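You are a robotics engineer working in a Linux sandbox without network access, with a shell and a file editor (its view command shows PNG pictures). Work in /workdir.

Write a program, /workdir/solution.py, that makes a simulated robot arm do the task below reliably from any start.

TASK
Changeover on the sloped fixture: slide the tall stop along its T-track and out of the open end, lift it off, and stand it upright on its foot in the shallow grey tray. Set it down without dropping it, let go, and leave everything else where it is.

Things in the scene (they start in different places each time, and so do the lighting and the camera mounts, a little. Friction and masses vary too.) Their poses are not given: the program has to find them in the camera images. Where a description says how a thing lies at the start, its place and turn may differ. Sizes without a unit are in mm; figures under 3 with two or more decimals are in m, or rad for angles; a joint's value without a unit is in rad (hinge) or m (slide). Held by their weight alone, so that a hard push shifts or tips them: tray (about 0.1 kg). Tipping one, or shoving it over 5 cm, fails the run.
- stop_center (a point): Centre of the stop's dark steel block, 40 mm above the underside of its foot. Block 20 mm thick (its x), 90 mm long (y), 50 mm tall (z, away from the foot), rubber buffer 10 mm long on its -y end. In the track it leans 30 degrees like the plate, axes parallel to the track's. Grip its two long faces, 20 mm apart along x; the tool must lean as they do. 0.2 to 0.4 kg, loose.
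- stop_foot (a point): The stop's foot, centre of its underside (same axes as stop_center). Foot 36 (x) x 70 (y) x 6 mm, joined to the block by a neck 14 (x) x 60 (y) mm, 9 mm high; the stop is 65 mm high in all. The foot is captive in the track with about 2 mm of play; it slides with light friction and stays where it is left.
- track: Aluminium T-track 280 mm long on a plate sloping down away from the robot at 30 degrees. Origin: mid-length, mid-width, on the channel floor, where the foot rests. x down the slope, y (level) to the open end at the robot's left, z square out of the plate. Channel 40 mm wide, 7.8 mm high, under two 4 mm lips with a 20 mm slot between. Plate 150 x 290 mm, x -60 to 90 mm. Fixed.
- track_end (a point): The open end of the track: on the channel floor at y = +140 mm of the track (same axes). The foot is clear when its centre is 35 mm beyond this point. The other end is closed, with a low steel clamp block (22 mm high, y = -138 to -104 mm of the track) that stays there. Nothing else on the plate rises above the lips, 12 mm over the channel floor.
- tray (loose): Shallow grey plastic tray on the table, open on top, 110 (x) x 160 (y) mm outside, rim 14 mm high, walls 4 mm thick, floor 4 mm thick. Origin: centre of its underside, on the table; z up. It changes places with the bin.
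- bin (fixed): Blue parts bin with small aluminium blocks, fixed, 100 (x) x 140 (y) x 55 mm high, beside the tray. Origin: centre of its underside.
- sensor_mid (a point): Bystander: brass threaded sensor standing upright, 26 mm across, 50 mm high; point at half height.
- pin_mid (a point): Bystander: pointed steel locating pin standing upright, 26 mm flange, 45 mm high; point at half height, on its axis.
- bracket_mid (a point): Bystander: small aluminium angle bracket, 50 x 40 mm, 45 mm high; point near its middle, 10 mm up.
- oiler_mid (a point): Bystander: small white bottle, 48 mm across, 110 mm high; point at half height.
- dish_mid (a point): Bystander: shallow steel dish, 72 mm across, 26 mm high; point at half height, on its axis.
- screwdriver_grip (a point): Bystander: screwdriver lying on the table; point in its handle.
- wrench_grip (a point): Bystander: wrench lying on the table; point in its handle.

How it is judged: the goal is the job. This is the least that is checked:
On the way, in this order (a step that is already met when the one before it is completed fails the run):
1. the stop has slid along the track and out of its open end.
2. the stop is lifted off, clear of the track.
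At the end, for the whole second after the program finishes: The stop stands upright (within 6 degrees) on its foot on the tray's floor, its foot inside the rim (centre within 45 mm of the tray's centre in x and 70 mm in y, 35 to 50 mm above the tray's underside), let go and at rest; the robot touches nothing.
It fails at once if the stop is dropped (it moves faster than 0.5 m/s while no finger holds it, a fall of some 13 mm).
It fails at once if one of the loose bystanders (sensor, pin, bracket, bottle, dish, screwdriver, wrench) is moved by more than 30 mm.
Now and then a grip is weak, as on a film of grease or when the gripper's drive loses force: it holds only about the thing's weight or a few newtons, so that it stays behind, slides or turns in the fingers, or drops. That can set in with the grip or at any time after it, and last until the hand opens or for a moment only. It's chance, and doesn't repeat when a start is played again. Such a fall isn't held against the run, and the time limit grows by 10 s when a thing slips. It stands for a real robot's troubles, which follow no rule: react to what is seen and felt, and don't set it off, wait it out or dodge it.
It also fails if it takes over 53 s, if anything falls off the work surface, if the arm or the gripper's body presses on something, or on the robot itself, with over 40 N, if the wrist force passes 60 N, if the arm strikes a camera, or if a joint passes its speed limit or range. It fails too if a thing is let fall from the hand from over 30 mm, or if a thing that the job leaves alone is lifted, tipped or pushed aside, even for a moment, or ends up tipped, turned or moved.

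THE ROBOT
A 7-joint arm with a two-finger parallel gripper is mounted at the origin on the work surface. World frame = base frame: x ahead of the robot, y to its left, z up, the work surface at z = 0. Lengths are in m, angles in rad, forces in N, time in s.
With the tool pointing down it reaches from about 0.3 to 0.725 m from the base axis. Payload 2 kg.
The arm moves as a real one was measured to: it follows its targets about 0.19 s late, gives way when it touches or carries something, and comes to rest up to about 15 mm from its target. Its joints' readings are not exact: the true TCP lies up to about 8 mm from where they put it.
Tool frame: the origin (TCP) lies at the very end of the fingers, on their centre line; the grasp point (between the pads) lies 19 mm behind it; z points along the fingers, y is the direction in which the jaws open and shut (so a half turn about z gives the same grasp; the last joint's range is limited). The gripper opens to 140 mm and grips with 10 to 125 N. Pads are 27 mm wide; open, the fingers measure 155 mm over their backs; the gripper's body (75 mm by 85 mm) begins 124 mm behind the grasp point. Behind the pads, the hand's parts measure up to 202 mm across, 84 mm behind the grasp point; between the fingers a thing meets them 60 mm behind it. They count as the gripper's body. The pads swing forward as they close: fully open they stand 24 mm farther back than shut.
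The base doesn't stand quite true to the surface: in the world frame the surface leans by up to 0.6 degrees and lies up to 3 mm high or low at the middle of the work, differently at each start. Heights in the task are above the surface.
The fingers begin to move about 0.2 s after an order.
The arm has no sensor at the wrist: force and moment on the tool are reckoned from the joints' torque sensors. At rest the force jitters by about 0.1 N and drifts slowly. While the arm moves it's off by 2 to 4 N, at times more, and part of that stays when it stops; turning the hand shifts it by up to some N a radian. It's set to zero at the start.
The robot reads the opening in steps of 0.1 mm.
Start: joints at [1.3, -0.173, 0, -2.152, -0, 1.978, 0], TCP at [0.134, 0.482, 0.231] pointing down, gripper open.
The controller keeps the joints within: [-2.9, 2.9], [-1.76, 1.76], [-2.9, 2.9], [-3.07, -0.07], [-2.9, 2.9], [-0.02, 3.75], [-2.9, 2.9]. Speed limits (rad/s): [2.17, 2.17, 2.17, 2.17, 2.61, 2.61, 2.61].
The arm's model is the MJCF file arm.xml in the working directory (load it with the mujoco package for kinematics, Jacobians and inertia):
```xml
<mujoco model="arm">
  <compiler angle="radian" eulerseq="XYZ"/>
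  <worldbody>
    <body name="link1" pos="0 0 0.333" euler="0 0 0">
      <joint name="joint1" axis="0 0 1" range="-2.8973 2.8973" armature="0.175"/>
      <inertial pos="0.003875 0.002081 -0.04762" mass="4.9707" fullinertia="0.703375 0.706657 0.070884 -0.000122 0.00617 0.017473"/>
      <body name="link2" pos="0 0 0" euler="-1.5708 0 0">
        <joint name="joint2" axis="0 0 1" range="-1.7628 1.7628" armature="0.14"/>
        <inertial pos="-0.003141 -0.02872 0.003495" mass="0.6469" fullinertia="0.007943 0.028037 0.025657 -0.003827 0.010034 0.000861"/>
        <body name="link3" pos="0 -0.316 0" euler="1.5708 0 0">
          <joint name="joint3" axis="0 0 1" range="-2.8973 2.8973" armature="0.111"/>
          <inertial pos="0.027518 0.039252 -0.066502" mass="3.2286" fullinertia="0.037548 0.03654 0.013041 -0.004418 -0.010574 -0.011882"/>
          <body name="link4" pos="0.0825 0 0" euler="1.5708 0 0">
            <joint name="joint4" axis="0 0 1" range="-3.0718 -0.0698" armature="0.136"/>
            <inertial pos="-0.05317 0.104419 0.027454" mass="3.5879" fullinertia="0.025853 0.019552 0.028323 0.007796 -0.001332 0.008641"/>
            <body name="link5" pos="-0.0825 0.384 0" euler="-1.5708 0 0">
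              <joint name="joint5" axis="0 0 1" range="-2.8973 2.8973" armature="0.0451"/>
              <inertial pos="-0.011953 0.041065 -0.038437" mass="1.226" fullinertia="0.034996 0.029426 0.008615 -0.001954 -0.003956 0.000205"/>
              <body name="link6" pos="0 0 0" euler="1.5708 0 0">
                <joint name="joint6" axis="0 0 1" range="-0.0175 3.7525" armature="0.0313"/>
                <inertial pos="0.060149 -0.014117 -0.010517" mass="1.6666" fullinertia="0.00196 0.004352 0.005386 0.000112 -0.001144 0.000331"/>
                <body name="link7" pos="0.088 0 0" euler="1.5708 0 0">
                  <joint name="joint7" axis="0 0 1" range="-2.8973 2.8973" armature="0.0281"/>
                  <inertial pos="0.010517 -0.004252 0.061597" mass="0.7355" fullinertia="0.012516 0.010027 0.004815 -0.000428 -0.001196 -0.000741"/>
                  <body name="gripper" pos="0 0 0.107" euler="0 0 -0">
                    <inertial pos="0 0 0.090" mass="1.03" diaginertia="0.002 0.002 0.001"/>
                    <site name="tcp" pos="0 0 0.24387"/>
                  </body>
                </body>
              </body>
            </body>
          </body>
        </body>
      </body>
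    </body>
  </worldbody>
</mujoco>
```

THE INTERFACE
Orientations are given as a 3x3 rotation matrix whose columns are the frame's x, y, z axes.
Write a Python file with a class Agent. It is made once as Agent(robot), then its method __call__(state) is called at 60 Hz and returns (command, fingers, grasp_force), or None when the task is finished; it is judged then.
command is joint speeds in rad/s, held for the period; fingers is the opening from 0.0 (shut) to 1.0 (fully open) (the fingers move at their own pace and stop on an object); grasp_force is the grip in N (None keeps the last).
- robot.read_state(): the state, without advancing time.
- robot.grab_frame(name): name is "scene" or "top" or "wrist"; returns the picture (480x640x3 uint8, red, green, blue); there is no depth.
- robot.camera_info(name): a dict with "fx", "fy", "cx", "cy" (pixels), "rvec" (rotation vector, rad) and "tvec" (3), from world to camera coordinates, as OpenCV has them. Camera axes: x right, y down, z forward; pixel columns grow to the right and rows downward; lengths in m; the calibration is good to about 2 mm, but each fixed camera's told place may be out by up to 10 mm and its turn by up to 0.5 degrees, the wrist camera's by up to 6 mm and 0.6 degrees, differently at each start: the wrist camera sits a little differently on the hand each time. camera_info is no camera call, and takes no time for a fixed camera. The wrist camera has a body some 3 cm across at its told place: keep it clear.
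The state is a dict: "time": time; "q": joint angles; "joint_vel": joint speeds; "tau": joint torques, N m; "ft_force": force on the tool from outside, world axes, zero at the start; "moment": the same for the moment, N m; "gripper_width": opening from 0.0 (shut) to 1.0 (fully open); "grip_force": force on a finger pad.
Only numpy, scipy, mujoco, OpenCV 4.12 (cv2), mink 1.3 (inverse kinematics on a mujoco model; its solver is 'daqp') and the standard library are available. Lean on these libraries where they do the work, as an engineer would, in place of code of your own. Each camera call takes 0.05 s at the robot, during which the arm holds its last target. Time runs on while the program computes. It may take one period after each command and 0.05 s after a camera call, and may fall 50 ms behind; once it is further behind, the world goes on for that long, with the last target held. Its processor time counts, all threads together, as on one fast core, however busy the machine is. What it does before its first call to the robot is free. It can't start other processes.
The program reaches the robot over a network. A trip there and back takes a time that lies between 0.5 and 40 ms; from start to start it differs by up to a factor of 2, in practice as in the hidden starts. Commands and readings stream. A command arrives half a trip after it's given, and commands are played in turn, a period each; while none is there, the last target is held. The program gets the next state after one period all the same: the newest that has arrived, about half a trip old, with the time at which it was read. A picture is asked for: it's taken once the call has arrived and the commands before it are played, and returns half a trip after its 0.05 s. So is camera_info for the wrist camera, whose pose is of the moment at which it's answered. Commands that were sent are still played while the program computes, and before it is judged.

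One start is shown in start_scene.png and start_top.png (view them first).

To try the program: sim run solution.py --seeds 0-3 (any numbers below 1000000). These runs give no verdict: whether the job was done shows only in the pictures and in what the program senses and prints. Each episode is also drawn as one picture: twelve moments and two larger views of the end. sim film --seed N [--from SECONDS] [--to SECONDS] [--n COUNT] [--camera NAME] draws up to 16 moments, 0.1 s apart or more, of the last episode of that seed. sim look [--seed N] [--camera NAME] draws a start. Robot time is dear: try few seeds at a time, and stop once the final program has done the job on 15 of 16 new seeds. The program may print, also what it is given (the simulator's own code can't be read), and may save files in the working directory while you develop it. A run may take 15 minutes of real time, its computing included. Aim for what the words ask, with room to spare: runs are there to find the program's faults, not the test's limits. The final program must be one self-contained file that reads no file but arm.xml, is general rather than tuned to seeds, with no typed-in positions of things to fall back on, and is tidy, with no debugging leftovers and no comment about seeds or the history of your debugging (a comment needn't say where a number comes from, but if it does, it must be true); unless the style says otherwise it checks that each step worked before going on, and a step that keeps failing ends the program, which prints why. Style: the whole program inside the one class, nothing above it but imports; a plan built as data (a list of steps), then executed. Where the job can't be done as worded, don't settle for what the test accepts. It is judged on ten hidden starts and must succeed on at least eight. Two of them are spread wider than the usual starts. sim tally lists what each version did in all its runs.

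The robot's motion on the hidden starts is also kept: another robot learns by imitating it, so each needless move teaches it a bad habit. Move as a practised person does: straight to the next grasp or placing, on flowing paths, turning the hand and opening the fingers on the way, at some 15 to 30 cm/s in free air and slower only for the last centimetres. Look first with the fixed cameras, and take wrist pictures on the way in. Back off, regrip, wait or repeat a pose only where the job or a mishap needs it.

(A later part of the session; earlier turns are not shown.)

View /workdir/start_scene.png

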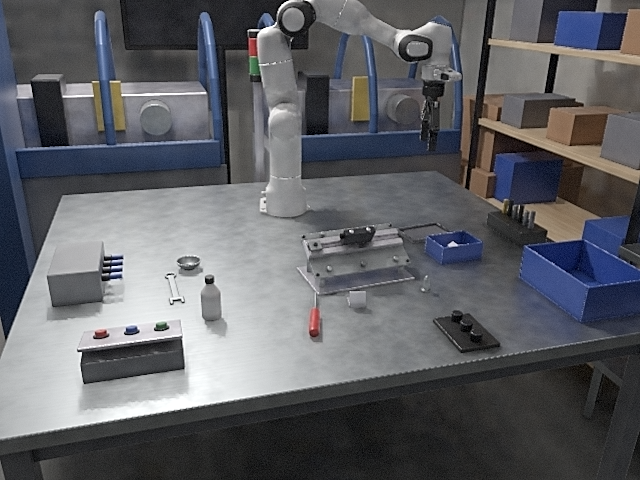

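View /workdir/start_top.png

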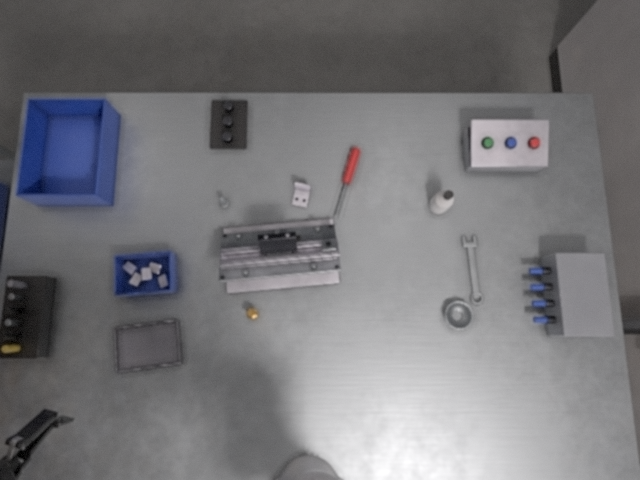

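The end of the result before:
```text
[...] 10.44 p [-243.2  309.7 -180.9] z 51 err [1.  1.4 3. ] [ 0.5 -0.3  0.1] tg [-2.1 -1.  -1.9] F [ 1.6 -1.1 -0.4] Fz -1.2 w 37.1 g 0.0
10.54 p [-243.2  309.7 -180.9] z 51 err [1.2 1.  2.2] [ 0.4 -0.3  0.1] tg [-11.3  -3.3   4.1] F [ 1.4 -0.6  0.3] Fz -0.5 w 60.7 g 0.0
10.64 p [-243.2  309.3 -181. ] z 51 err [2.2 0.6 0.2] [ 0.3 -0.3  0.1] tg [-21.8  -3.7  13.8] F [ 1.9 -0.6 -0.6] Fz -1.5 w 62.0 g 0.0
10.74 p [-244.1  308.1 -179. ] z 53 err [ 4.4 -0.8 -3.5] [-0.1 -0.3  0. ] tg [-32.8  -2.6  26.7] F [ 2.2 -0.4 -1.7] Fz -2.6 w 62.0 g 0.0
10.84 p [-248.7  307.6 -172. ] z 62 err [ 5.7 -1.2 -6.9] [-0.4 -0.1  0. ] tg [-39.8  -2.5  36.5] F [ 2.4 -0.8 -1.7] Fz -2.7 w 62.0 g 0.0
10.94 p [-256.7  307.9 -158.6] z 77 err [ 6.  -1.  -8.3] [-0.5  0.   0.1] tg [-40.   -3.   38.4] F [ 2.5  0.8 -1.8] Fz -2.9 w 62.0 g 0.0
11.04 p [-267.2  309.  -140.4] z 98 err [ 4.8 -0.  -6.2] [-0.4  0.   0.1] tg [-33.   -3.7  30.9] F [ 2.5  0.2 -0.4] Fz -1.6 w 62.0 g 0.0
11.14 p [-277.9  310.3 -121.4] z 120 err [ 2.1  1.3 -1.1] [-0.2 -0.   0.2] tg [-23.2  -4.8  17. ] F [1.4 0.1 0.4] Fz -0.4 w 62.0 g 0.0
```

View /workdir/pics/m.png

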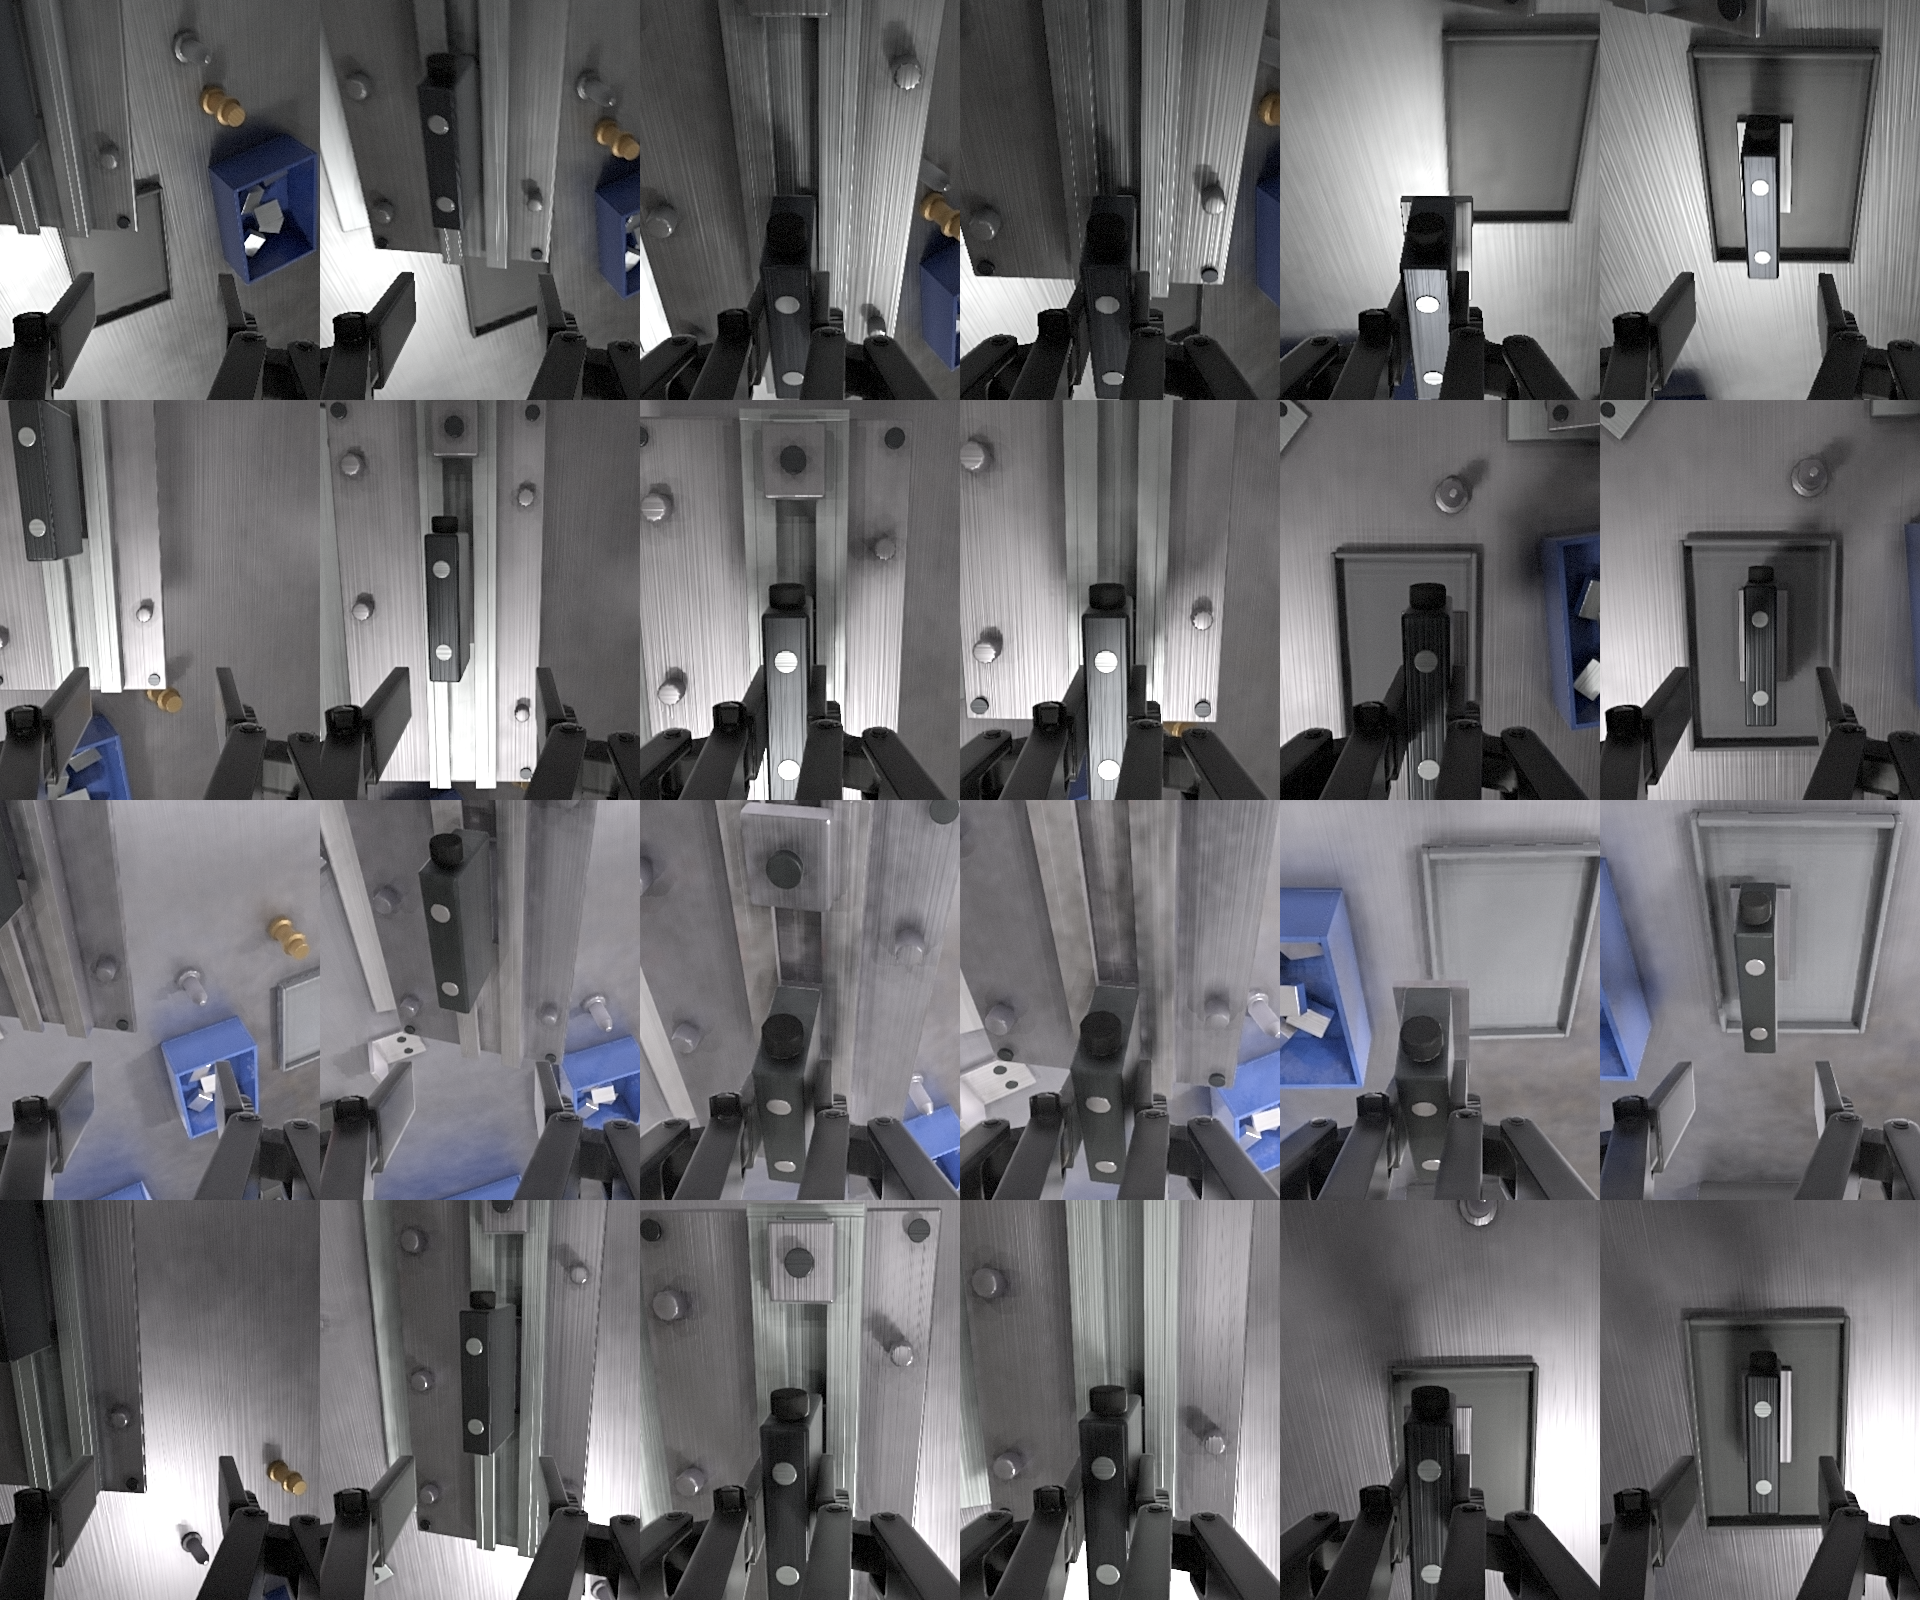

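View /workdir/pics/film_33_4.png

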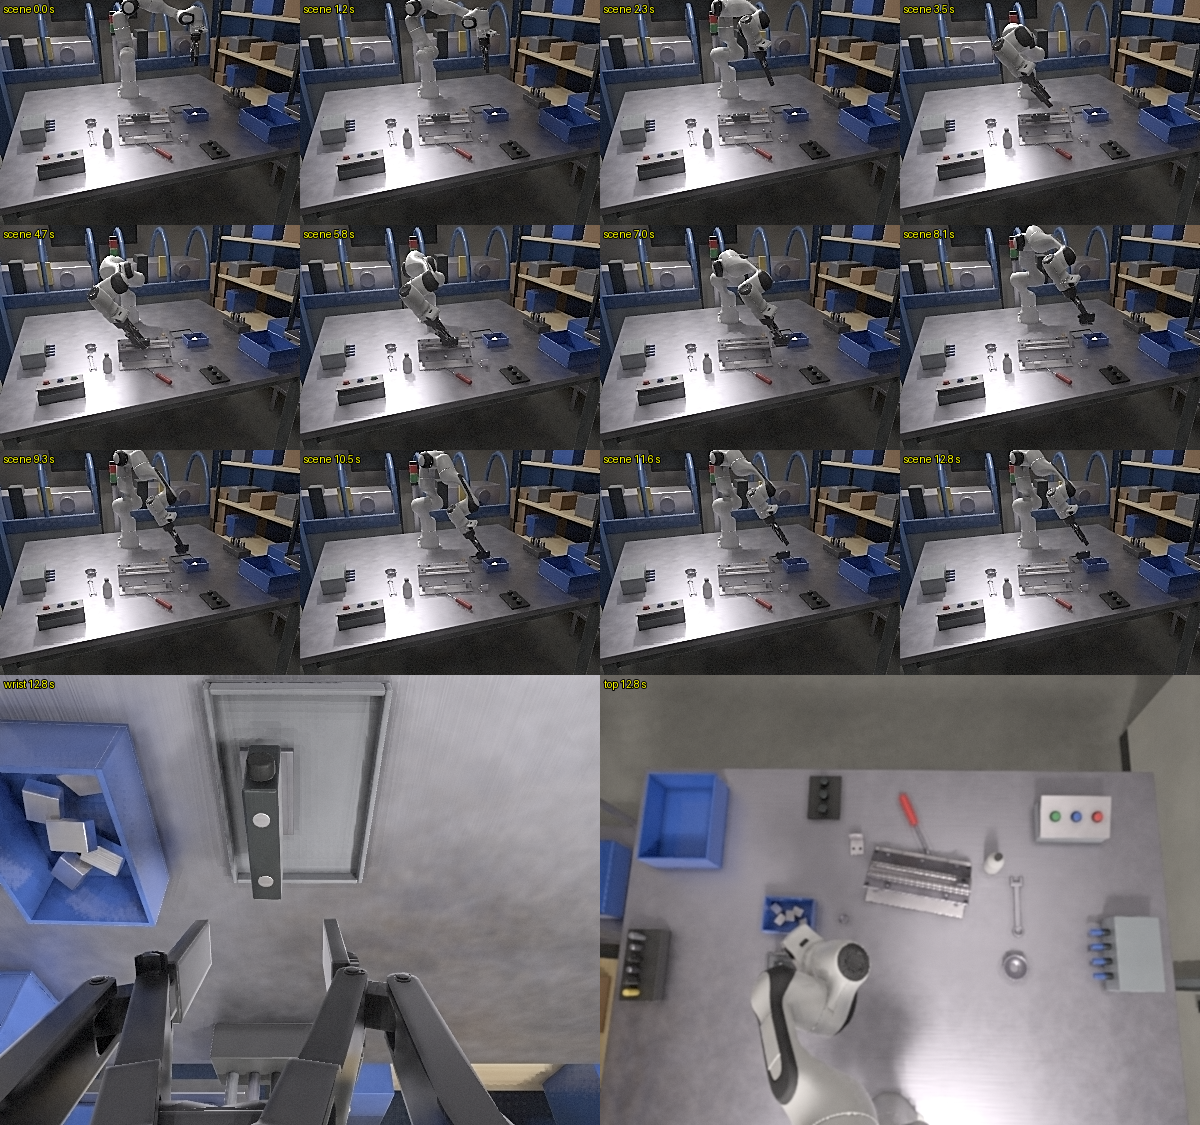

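```bash
cd /workdir; python - <<'E'
import pickle,numpy as np
np.set_printoptions(precision=2,suppress=True,linewidth=220)
d=pickle.load(open('data/run_0.636_-0.069.pkl','rb'));L=d['log']
for i in range(1,len(L),3):
    l=L[i];t=l['st']['time']
    if 2.8<t<4.3 or 6.9<t<8.8: print('%.2f'%t,'vref',((l['ref']-L[i-1]['ref'])*60)[:6],'cmd',((l['tgt']-L[i-1]['tgt'])*60)[[1,3,5]],'qd',l['st']['joint_vel'][[1,3,5]],'err',(l['st']['q']-l['exp'])[:6],'lead',(l['tgt']-l['st']['q'])[[1,3,5]])
E
```

```text
2.84 vref [-0.4   1.02  0.3   1.4  -0.17 -0.56] cmd [ 1.09  1.57 -0.59] qd [ 0.93  1.22 -0.5 ] err [-0.   -0.01  0.   -0.01  0.01 -0.  ] lead [ 0.31  0.42 -0.17]
2.89 vref [-0.31  1.    0.26  1.4  -0.17 -0.57] cmd [ 1.04  1.54 -0.59] qd [ 0.97  1.29 -0.52] err [-0.01 -0.01  0.   -0.01  0.01 -0.  ] lead [ 0.31  0.43 -0.18]
2.94 vref [-0.24  0.98  0.24  1.4  -0.17 -0.58] cmd [ 1.03  1.53 -0.59] qd [ 1.    1.31 -0.57] err [-0.01 -0.01  0.   -0.01  0.01 -0.  ] lead [ 0.32  0.45 -0.18]
2.99 vref [-0.2   0.97  0.22  1.4  -0.17 -0.58] cmd [ 1.03  1.54 -0.59] qd [ 1.02  1.3  -0.59] err [-0.01 -0.01  0.   -0.01  0.   -0.  ] lead [ 0.32  0.46 -0.18]
3.04 vref [-0.17  0.96  0.2   1.4  -0.17 -0.57] cmd [ 1.03  1.56 -0.57] qd [ 1.03  1.27 -0.6 ] err [-0.01 -0.01  0.   -0.02  0.   -0.  ] lead [ 0.32  0.47 -0.18]
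3.16 vref [-0.09  0.93  0.17  1.4  -0.17 -0.52] cmd [ 0.92  1.52 -0.48] qd [ 1.02  1.21 -0.56] err [-0.02  0.02  0.01  0.   -0.   -0.02] lead [ 0.24  0.4  -0.14]
3.21 vref [-0.14  0.96  0.18  1.4  -0.17 -0.43] cmd [ 0.96  1.48 -0.37] qd [ 0.92  1.2  -0.28] err [-0.02  0.06  0.02  0.05 -0.01 -0.04] lead [ 0.24  0.42 -0.13]
3.26 vref [-0.21  0.82  0.17  1.1  -0.14 -0.16] cmd [ 0.62  0.91 -0.06] qd [ 0.8   1.22 -0.31] err [-0.02  0.06  0.01  0.04 -0.01 -0.02] lead [ 0.24  0.42 -0.13]
3.31 vref [-0.23  0.47  0.11  0.49 -0.08  0.17] cmd [-0.18 -0.35  0.44] qd [ 0.73  1.24 -0.41] err [-0.01  0.05  0.01  0.03 -0.   -0.01] lead [ 0.2   0.36 -0.1 ]
3.36 vref [-0.23  0.22  0.07  0.06 -0.04  0.38] cmd [-0.46 -0.96  0.88] qd [ 0.7   1.21 -0.39] err [-0.01  0.04  0.01  0.03 -0.   -0.01] lead [ 0.15  0.26 -0.04]
3.41 vref [-0.22  0.1   0.04 -0.16 -0.02  0.46] cmd [-0.43 -1.07  1.04] qd [ 0.63  1.13 -0.18] err [-0.    0.03  0.01  0.03 -0.   -0.01] lead [0.09 0.14 0.04]
3.46 vref [-0.2   0.12  0.03 -0.15 -0.03  0.38] cmd [-0.12 -0.63  0.63] qd [0.47 0.84 0.02] err [ 0.    0.03  0.01  0.04 -0.   -0.02] lead [0.05 0.05 0.08]
3.51 vref [-0.16  0.2   0.03 -0.03 -0.05  0.23] cmd [ 0.13 -0.24  0.35] qd [0.28 0.45 0.17] err [ 0.01  0.03  0.01  0.05 -0.   -0.02] lead [ 0.04 -0.    0.1 ]
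3.56 vref [-0.07  0.21 -0.04 -0.05 -0.04  0.13] cmd [ 0.11 -0.32  0.21] qd [0.12 0.08 0.42] err [ 0.01  0.02  0.    0.05 -0.   -0.02] lead [ 0.03 -0.02  0.09]
3.67 vref [ 0.04  0.21 -0.06  0.01 -0.11  0.09] cmd [ 0.07 -0.21  0.06] qd [ 0.12 -0.06  0.28] err [ 0.    0.01  0.    0.05 -0.    0.01] lead [ 0.02 -0.04  0.05]
3.73 vref [ 0.07  0.19 -0.06  0.02 -0.13  0.06] cmd [ 0.12 -0.04 -0.03] qd [ 0.12 -0.06  0.17] err [-0.    0.02  0.    0.04 -0.    0.01] lead [ 0.02 -0.04  0.04]
3.77 vref [ 0.07  0.17 -0.06  0.02 -0.12  0.04] cmd [ 0.14  0.   -0.04] qd [ 0.12 -0.1   0.11] err [-0.    0.01  0.    0.04 -0.    0.01] lead [ 0.02 -0.03  0.03]
3.83 vref [ 0.06  0.15 -0.05  0.01 -0.1   0.02] cmd [ 0.12 -0.05 -0.04] qd [ 0.11 -0.12  0.07] err [-0.    0.01  0.    0.03 -0.    0.01] lead [ 0.02 -0.03  0.03]
3.88 vref [ 0.05  0.13 -0.04  0.   -0.08  0.01] cmd [ 0.09 -0.09 -0.06] qd [ 0.12 -0.12  0.04] err [-0.    0.    0.    0.03 -0.    0.  ] lead [ 0.02 -0.03  0.02]
3.92 vref [ 0.03  0.11 -0.03 -0.01 -0.06 -0.01] cmd [ 0.06 -0.11 -0.09] qd [ 0.12 -0.11  0.01] err [-0.   -0.    0.    0.02 -0.    0.  ] lead [ 0.02 -0.03  0.02]
3.98 vref [ 0.01  0.09 -0.02 -0.02 -0.04 -0.01] cmd [ 0.04 -0.12 -0.1 ] qd [ 0.12 -0.1   0.  ] err [-0.   -0.    0.    0.01 -0.   -0.  ] lead [ 0.02 -0.03  0.01]
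4.03 vref [-0.    0.08 -0.01 -0.03 -0.02 -0.02] cmd [ 0.04 -0.12 -0.09] qd [ 0.12 -0.09 -0.  ] err [ 0.   -0.    0.    0.01 -0.   -0.  ] lead [ 0.01 -0.03  0.01]
4.08 vref [-0.01  0.07 -0.01 -0.03 -0.02 -0.02] cmd [ 0.04 -0.13 -0.05] qd [ 0.11 -0.09 -0.  ] err [ 0.   -0.   -0.    0.01 -0.   -0.  ] lead [ 0.01 -0.03  0.  ]
4.12 vref [-0.    0.06 -0.01 -0.04 -0.02 -0.01] cmd [ 0.03 -0.14 -0.01] qd [ 0.09 -0.1  -0.  ] err [ 0.01 -0.   -0.    0.   -0.01 -0.  ] lead [ 0.01 -0.03  0.  ]
4.17 vref [-0.    0.06 -0.01 -0.06 -0.02 -0.01] cmd [ 0.03 -0.14  0.02] qd [ 0.07 -0.11  0.  ] err [ 0.01 -0.01 -0.   -0.   -0.01 -0.  ] lead [ 0.   -0.03  0.  ]
4.22 vref [-0.01  0.05 -0.01 -0.07 -0.02 -0.  ] cmd [ 0.02 -0.14  0.04] qd [ 0.06 -0.11 -0.  ] err [ 0.01 -0.01 -0.   -0.01 -0.   -0.  ] lead [ 0.   -0.04  0.  ]
4.28 vref [-0.01  0.05 -0.01 -0.08 -0.02  0.  ] cmd [ 0.02 -0.14  0.05] qd [ 0.04 -0.11  0.  ] err [ 0.01 -0.01 -0.   -0.01 -0.   -0.  ] lead [ 0.   -0.04  0.  ]
6.91 vref [ 0.01 -0.04  0.    0.03 -0.   -0.01] cmd [-0.1   0.08 -0.19] qd [0.07 0.   0.22] err [ 0.02 -0.04 -0.01 -0.05 -0.01  0.04] lead [0.01 0.01 0.01]
6.96 vref [ 0.01 -0.06  0.01  0.06 -0.   -0.02] cmd [-0.11  0.14 -0.2 ] qd [ 0.05 -0.    0.12] err [ 0.03 -0.04 -0.   -0.05 -0.01  0.04] lead [-0.    0.02 -0.01]
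7.01 vref [ 0.02 -0.09  0.01  0.09 -0.   -0.03] cmd [-0.08  0.24 -0.22] qd [ 0.02 -0.    0.02] err [ 0.04 -0.03  0.   -0.05 -0.01  0.05] lead [-0.01  0.03 -0.02]
7.06 vref [ 0.03 -0.11  0.    0.13 -0.   -0.04] cmd [-0.06  0.31 -0.22] qd [ 0.    0.02 -0.  ] err [ 0.04 -0.03  0.   -0.05 -0.01  0.05] lead [-0.01  0.05 -0.03]
7.11 vref [ 0.04 -0.12  0.    0.17 -0.   -0.05] cmd [-0.06  0.35 -0.21] qd [-0.    0.08  0.  ] err [ 0.04 -0.03  0.   -0.05 -0.01  0.05] lead [-0.01  0.06 -0.04]
7.16 vref [ 0.07 -0.14 -0.01  0.21 -0.   -0.06] cmd [-0.09  0.38 -0.2 ] qd [-0.    0.15  0.  ] err [ 0.04 -0.03  0.   -0.05 -0.01  0.05] lead [-0.02  0.07 -0.05]
7.21 vref [ 0.09 -0.18 -0.02  0.22  0.   -0.05] cmd [-0.16  0.34 -0.16] qd [-0.01  0.21 -0.01] err [ 0.03 -0.02  0.   -0.05 -0.01  0.05] lead [-0.02  0.08 -0.06]
7.26 vref [ 0.12 -0.31 -0.02  0.07  0.02  0.02] cmd [-0.43 -0.02  0.01] qd [-0.03  0.27 -0.08] err [ 0.03 -0.02  0.   -0.04 -0.01  0.05] lead [-0.04  0.08 -0.06]
7.31 vref [ 0.12 -0.67 -0.04 -0.58  0.1   0.32] cmd [-1.4  -1.84  1.07] qd [-0.06  0.32 -0.14] err [ 0.03 -0.01  0.   -0.04 -0.01  0.05] lead [-0.08  0.01 -0.03]
7.36 vref [ 0.08 -0.91 -0.09 -1.25  0.23  0.58] cmd [-1.21 -1.9   0.74] qd [-0.1   0.33 -0.15] err [ 0.02 -0.01  0.   -0.03 -0.    0.04] lead [-0.14 -0.1   0.02]
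7.41 vref [ 0.06 -0.83 -0.09 -1.25  0.24  0.56] cmd [-1.12 -1.9   0.77] qd [-0.2   0.21 -0.01] err [ 0.02 -0.    0.   -0.01 -0.    0.03] lead [-0.19 -0.21  0.06]
7.46 vref [ 0.07 -0.8  -0.09 -1.25  0.26  0.55] cmd [-1.14 -1.9   0.77] qd [-0.36 -0.07  0.01] err [ 0.01  0.01  0.    0.01 -0.    0.02] lead [-0.23 -0.31  0.1 ]
7.51 vref [ 0.08 -0.79 -0.1  -1.25  0.27  0.54] cmd [-1.21 -1.9   0.78] qd [-0.52 -0.39  0.08] err [ 0.01  0.02  0.01  0.04 -0.    0.  ] lead [-0.27 -0.39  0.14]
7.56 vref [ 0.1  -0.79 -0.11 -1.25  0.29  0.54] cmd [-0.87 -1.34  0.56] qd [-0.68 -0.78  0.28] err [ 0.    0.03  0.01  0.05 -0.   -0.01] lead [-0.29 -0.44  0.16]
7.61 vref [ 0.13 -0.8  -0.13 -1.25  0.31  0.53] cmd [-0.86 -1.32  0.55] qd [-0.78 -1.04  0.5 ] err [-0.    0.03  0.01  0.06  0.   -0.01] lead [-0.3  -0.46  0.17]
7.66 vref [ 0.17 -0.8  -0.15 -1.25  0.34  0.52] cmd [-0.85 -1.31  0.53] qd [-0.85 -1.1   0.64] err [-0.01  0.03  0.01  0.07  0.01 -0.01] lead [-0.3  -0.47  0.17]
7.71 vref [ 0.21 -0.81 -0.18 -1.25  0.36  0.51] cmd [-0.84 -1.3   0.51] qd [-0.9  -1.12  0.61] err [-0.01  0.02  0.01  0.07  0.01 -0.01] lead [-0.3  -0.48  0.16]
7.76 vref [ 0.26 -0.82 -0.21 -1.25  0.38  0.51] cmd [-0.83 -1.31  0.5 ] qd [-0.92 -1.14  0.56] err [-0.01  0.02  0.01  0.08  0.01 -0.  ] lead [-0.29 -0.49  0.16]
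7.81 vref [ 0.31 -0.8  -0.24 -1.22  0.39  0.49] cmd [-0.77 -1.25  0.47] qd [-0.93 -1.17  0.53] err [-0.01  0.01  0.01  0.08  0.01 -0.  ] lead [-0.29 -0.49  0.15]
7.86 vref [ 0.36 -0.77 -0.27 -1.16  0.39  0.46] cmd [-0.69 -1.15  0.43] qd [-0.93 -1.2   0.5 ] err [-0.01  0.    0.01  0.08  0.01 -0.  ] lead [-0.28 -0.49  0.15]
7.91 vref [ 0.4  -0.74 -0.29 -1.12  0.38  0.44] cmd [-0.66 -0.96  0.4 ] qd [-0.91 -1.23  0.49] err [-0.01 -0.    0.01  0.08  0.01 -0.  ] lead [-0.26 -0.48  0.15]
7.96 vref [ 0.44 -0.72 -0.31 -1.07  0.37  0.42] cmd [-0.63 -0.93  0.38] qd [-0.88 -1.26  0.47] err [-0.01 -0.01  0.01  0.08  0.01 -0.  ] lead [-0.25 -0.47  0.14]
8.01 vref [ 0.48 -0.69 -0.33 -1.04  0.36  0.41] cmd [-0.61 -0.9   0.38] qd [-0.84 -1.31  0.45] err [-0.01 -0.01  0.01  0.08  0.01 -0.  ] lead [-0.24 -0.45  0.14]
8.06 vref [ 0.51 -0.67 -0.34 -1.    0.35  0.4 ] cmd [-0.59 -0.88  0.37] qd [-0.79 -1.35  0.43] err [-0.01 -0.01  0.01  0.07  0.01 -0.  ] lead [-0.23 -0.43  0.13]
8.11 vref [ 0.54 -0.65 -0.35 -0.98  0.33  0.4 ] cmd [-0.57 -0.87  0.37] qd [-0.73 -1.39  0.42] err [-0.01 -0.01  0.01  0.06  0.01 -0.01] lead [-0.22 -0.4   0.13]
8.16 vref [ 0.57 -0.63 -0.36 -0.95  0.32  0.39] cmd [-0.56 -0.86  0.38] qd [-0.68 -1.43  0.42] err [-0.01 -0.01  0.    0.04  0.01 -0.01] lead [-0.21 -0.38  0.13]
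8.21 vref [ 0.6  -0.62 -0.37 -0.92  0.31  0.4 ] cmd [-0.55 -0.84  0.38] qd [-0.62 -1.45  0.43] err [-0.   -0.01  0.    0.02  0.   -0.01] lead [-0.21 -0.35  0.13]
8.26 vref [ 0.63 -0.6  -0.38 -0.9   0.29  0.4 ] cmd [-0.55 -0.82  0.38] qd [-0.57 -1.36  0.48] err [-0.   -0.01  0.   -0.    0.   -0.  ] lead [-0.21 -0.32  0.12]
8.31 vref [ 0.66 -0.58 -0.39 -0.88  0.28  0.41] cmd [-0.54 -0.78  0.39] qd [-0.55 -1.24  0.49] err [-0.   -0.    0.   -0.02  0.    0.  ] lead [-0.2  -0.29  0.12]
8.36 vref [ 0.68 -0.57 -0.39 -0.86  0.27  0.42] cmd [-0.54 -0.75  0.39] qd [-0.54 -1.11  0.47] err [-0.    0.   -0.   -0.03  0.    0.01] lead [-0.2  -0.27  0.11]
8.41 vref [ 0.7  -0.55 -0.4  -0.85  0.25  0.43] cmd [-0.53 -0.72  0.4 ] qd [-0.55 -1.    0.44] err [-0.    0.01 -0.   -0.04  0.01  0.01] lead [-0.2  -0.25  0.11]
8.46 vref [ 0.73 -0.53 -0.4  -0.83  0.24  0.45] cmd [-0.52 -0.7   0.42] qd [-0.57 -0.92  0.41] err [-0.    0.01 -0.   -0.04  0.01  0.01] lead [-0.2  -0.24  0.11]
8.51 vref [ 0.75 -0.52 -0.4  -0.81  0.24  0.46] cmd [-0.51 -0.69  0.44] qd [-0.58 -0.85  0.4 ] err [-0.    0.01 -0.   -0.04  0.01  0.01] lead [-0.2  -0.23  0.11]
8.56 vref [ 0.77 -0.49 -0.41 -0.8   0.23  0.48] cmd [-0.48 -0.68  0.46] qd [-0.59 -0.8   0.39] err [-0.    0.01 -0.   -0.04  0.01  0.01] lead [-0.19 -0.22  0.11]
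8.61 vref [ 0.79 -0.47 -0.41 -0.78  0.23  0.51] cmd [-0.44 -0.66  0.49] qd [-0.6  -0.76  0.4 ] err [-0.    0.   -0.   -0.03  0.    0.01] lead [-0.19 -0.22  0.12]
8.66 vref [ 0.81 -0.43 -0.41 -0.76  0.25  0.54] cmd [-0.39 -0.64  0.52] qd [-0.59 -0.74  0.41] err [-0.    0.   -0.   -0.03  0.    0.  ] lead [-0.18 -0.21  0.12]
8.71 vref [ 0.79 -0.38 -0.37 -0.73  0.28  0.56] cmd [-0.31 -0.61  0.56] qd [-0.57 -0.73  0.44] err [-0.   -0.   -0.   -0.03  0.    0.  ] lead [-0.17 -0.21  0.13]
8.76 vref [ 0.73 -0.3  -0.31 -0.69  0.34  0.59] cmd [-0.19 -0.56  0.58] qd [-0.54 -0.72  0.47] err [-0.   -0.01 -0.   -0.02  0.   -0.  ] lead [-0.15 -0.2   0.14]
```

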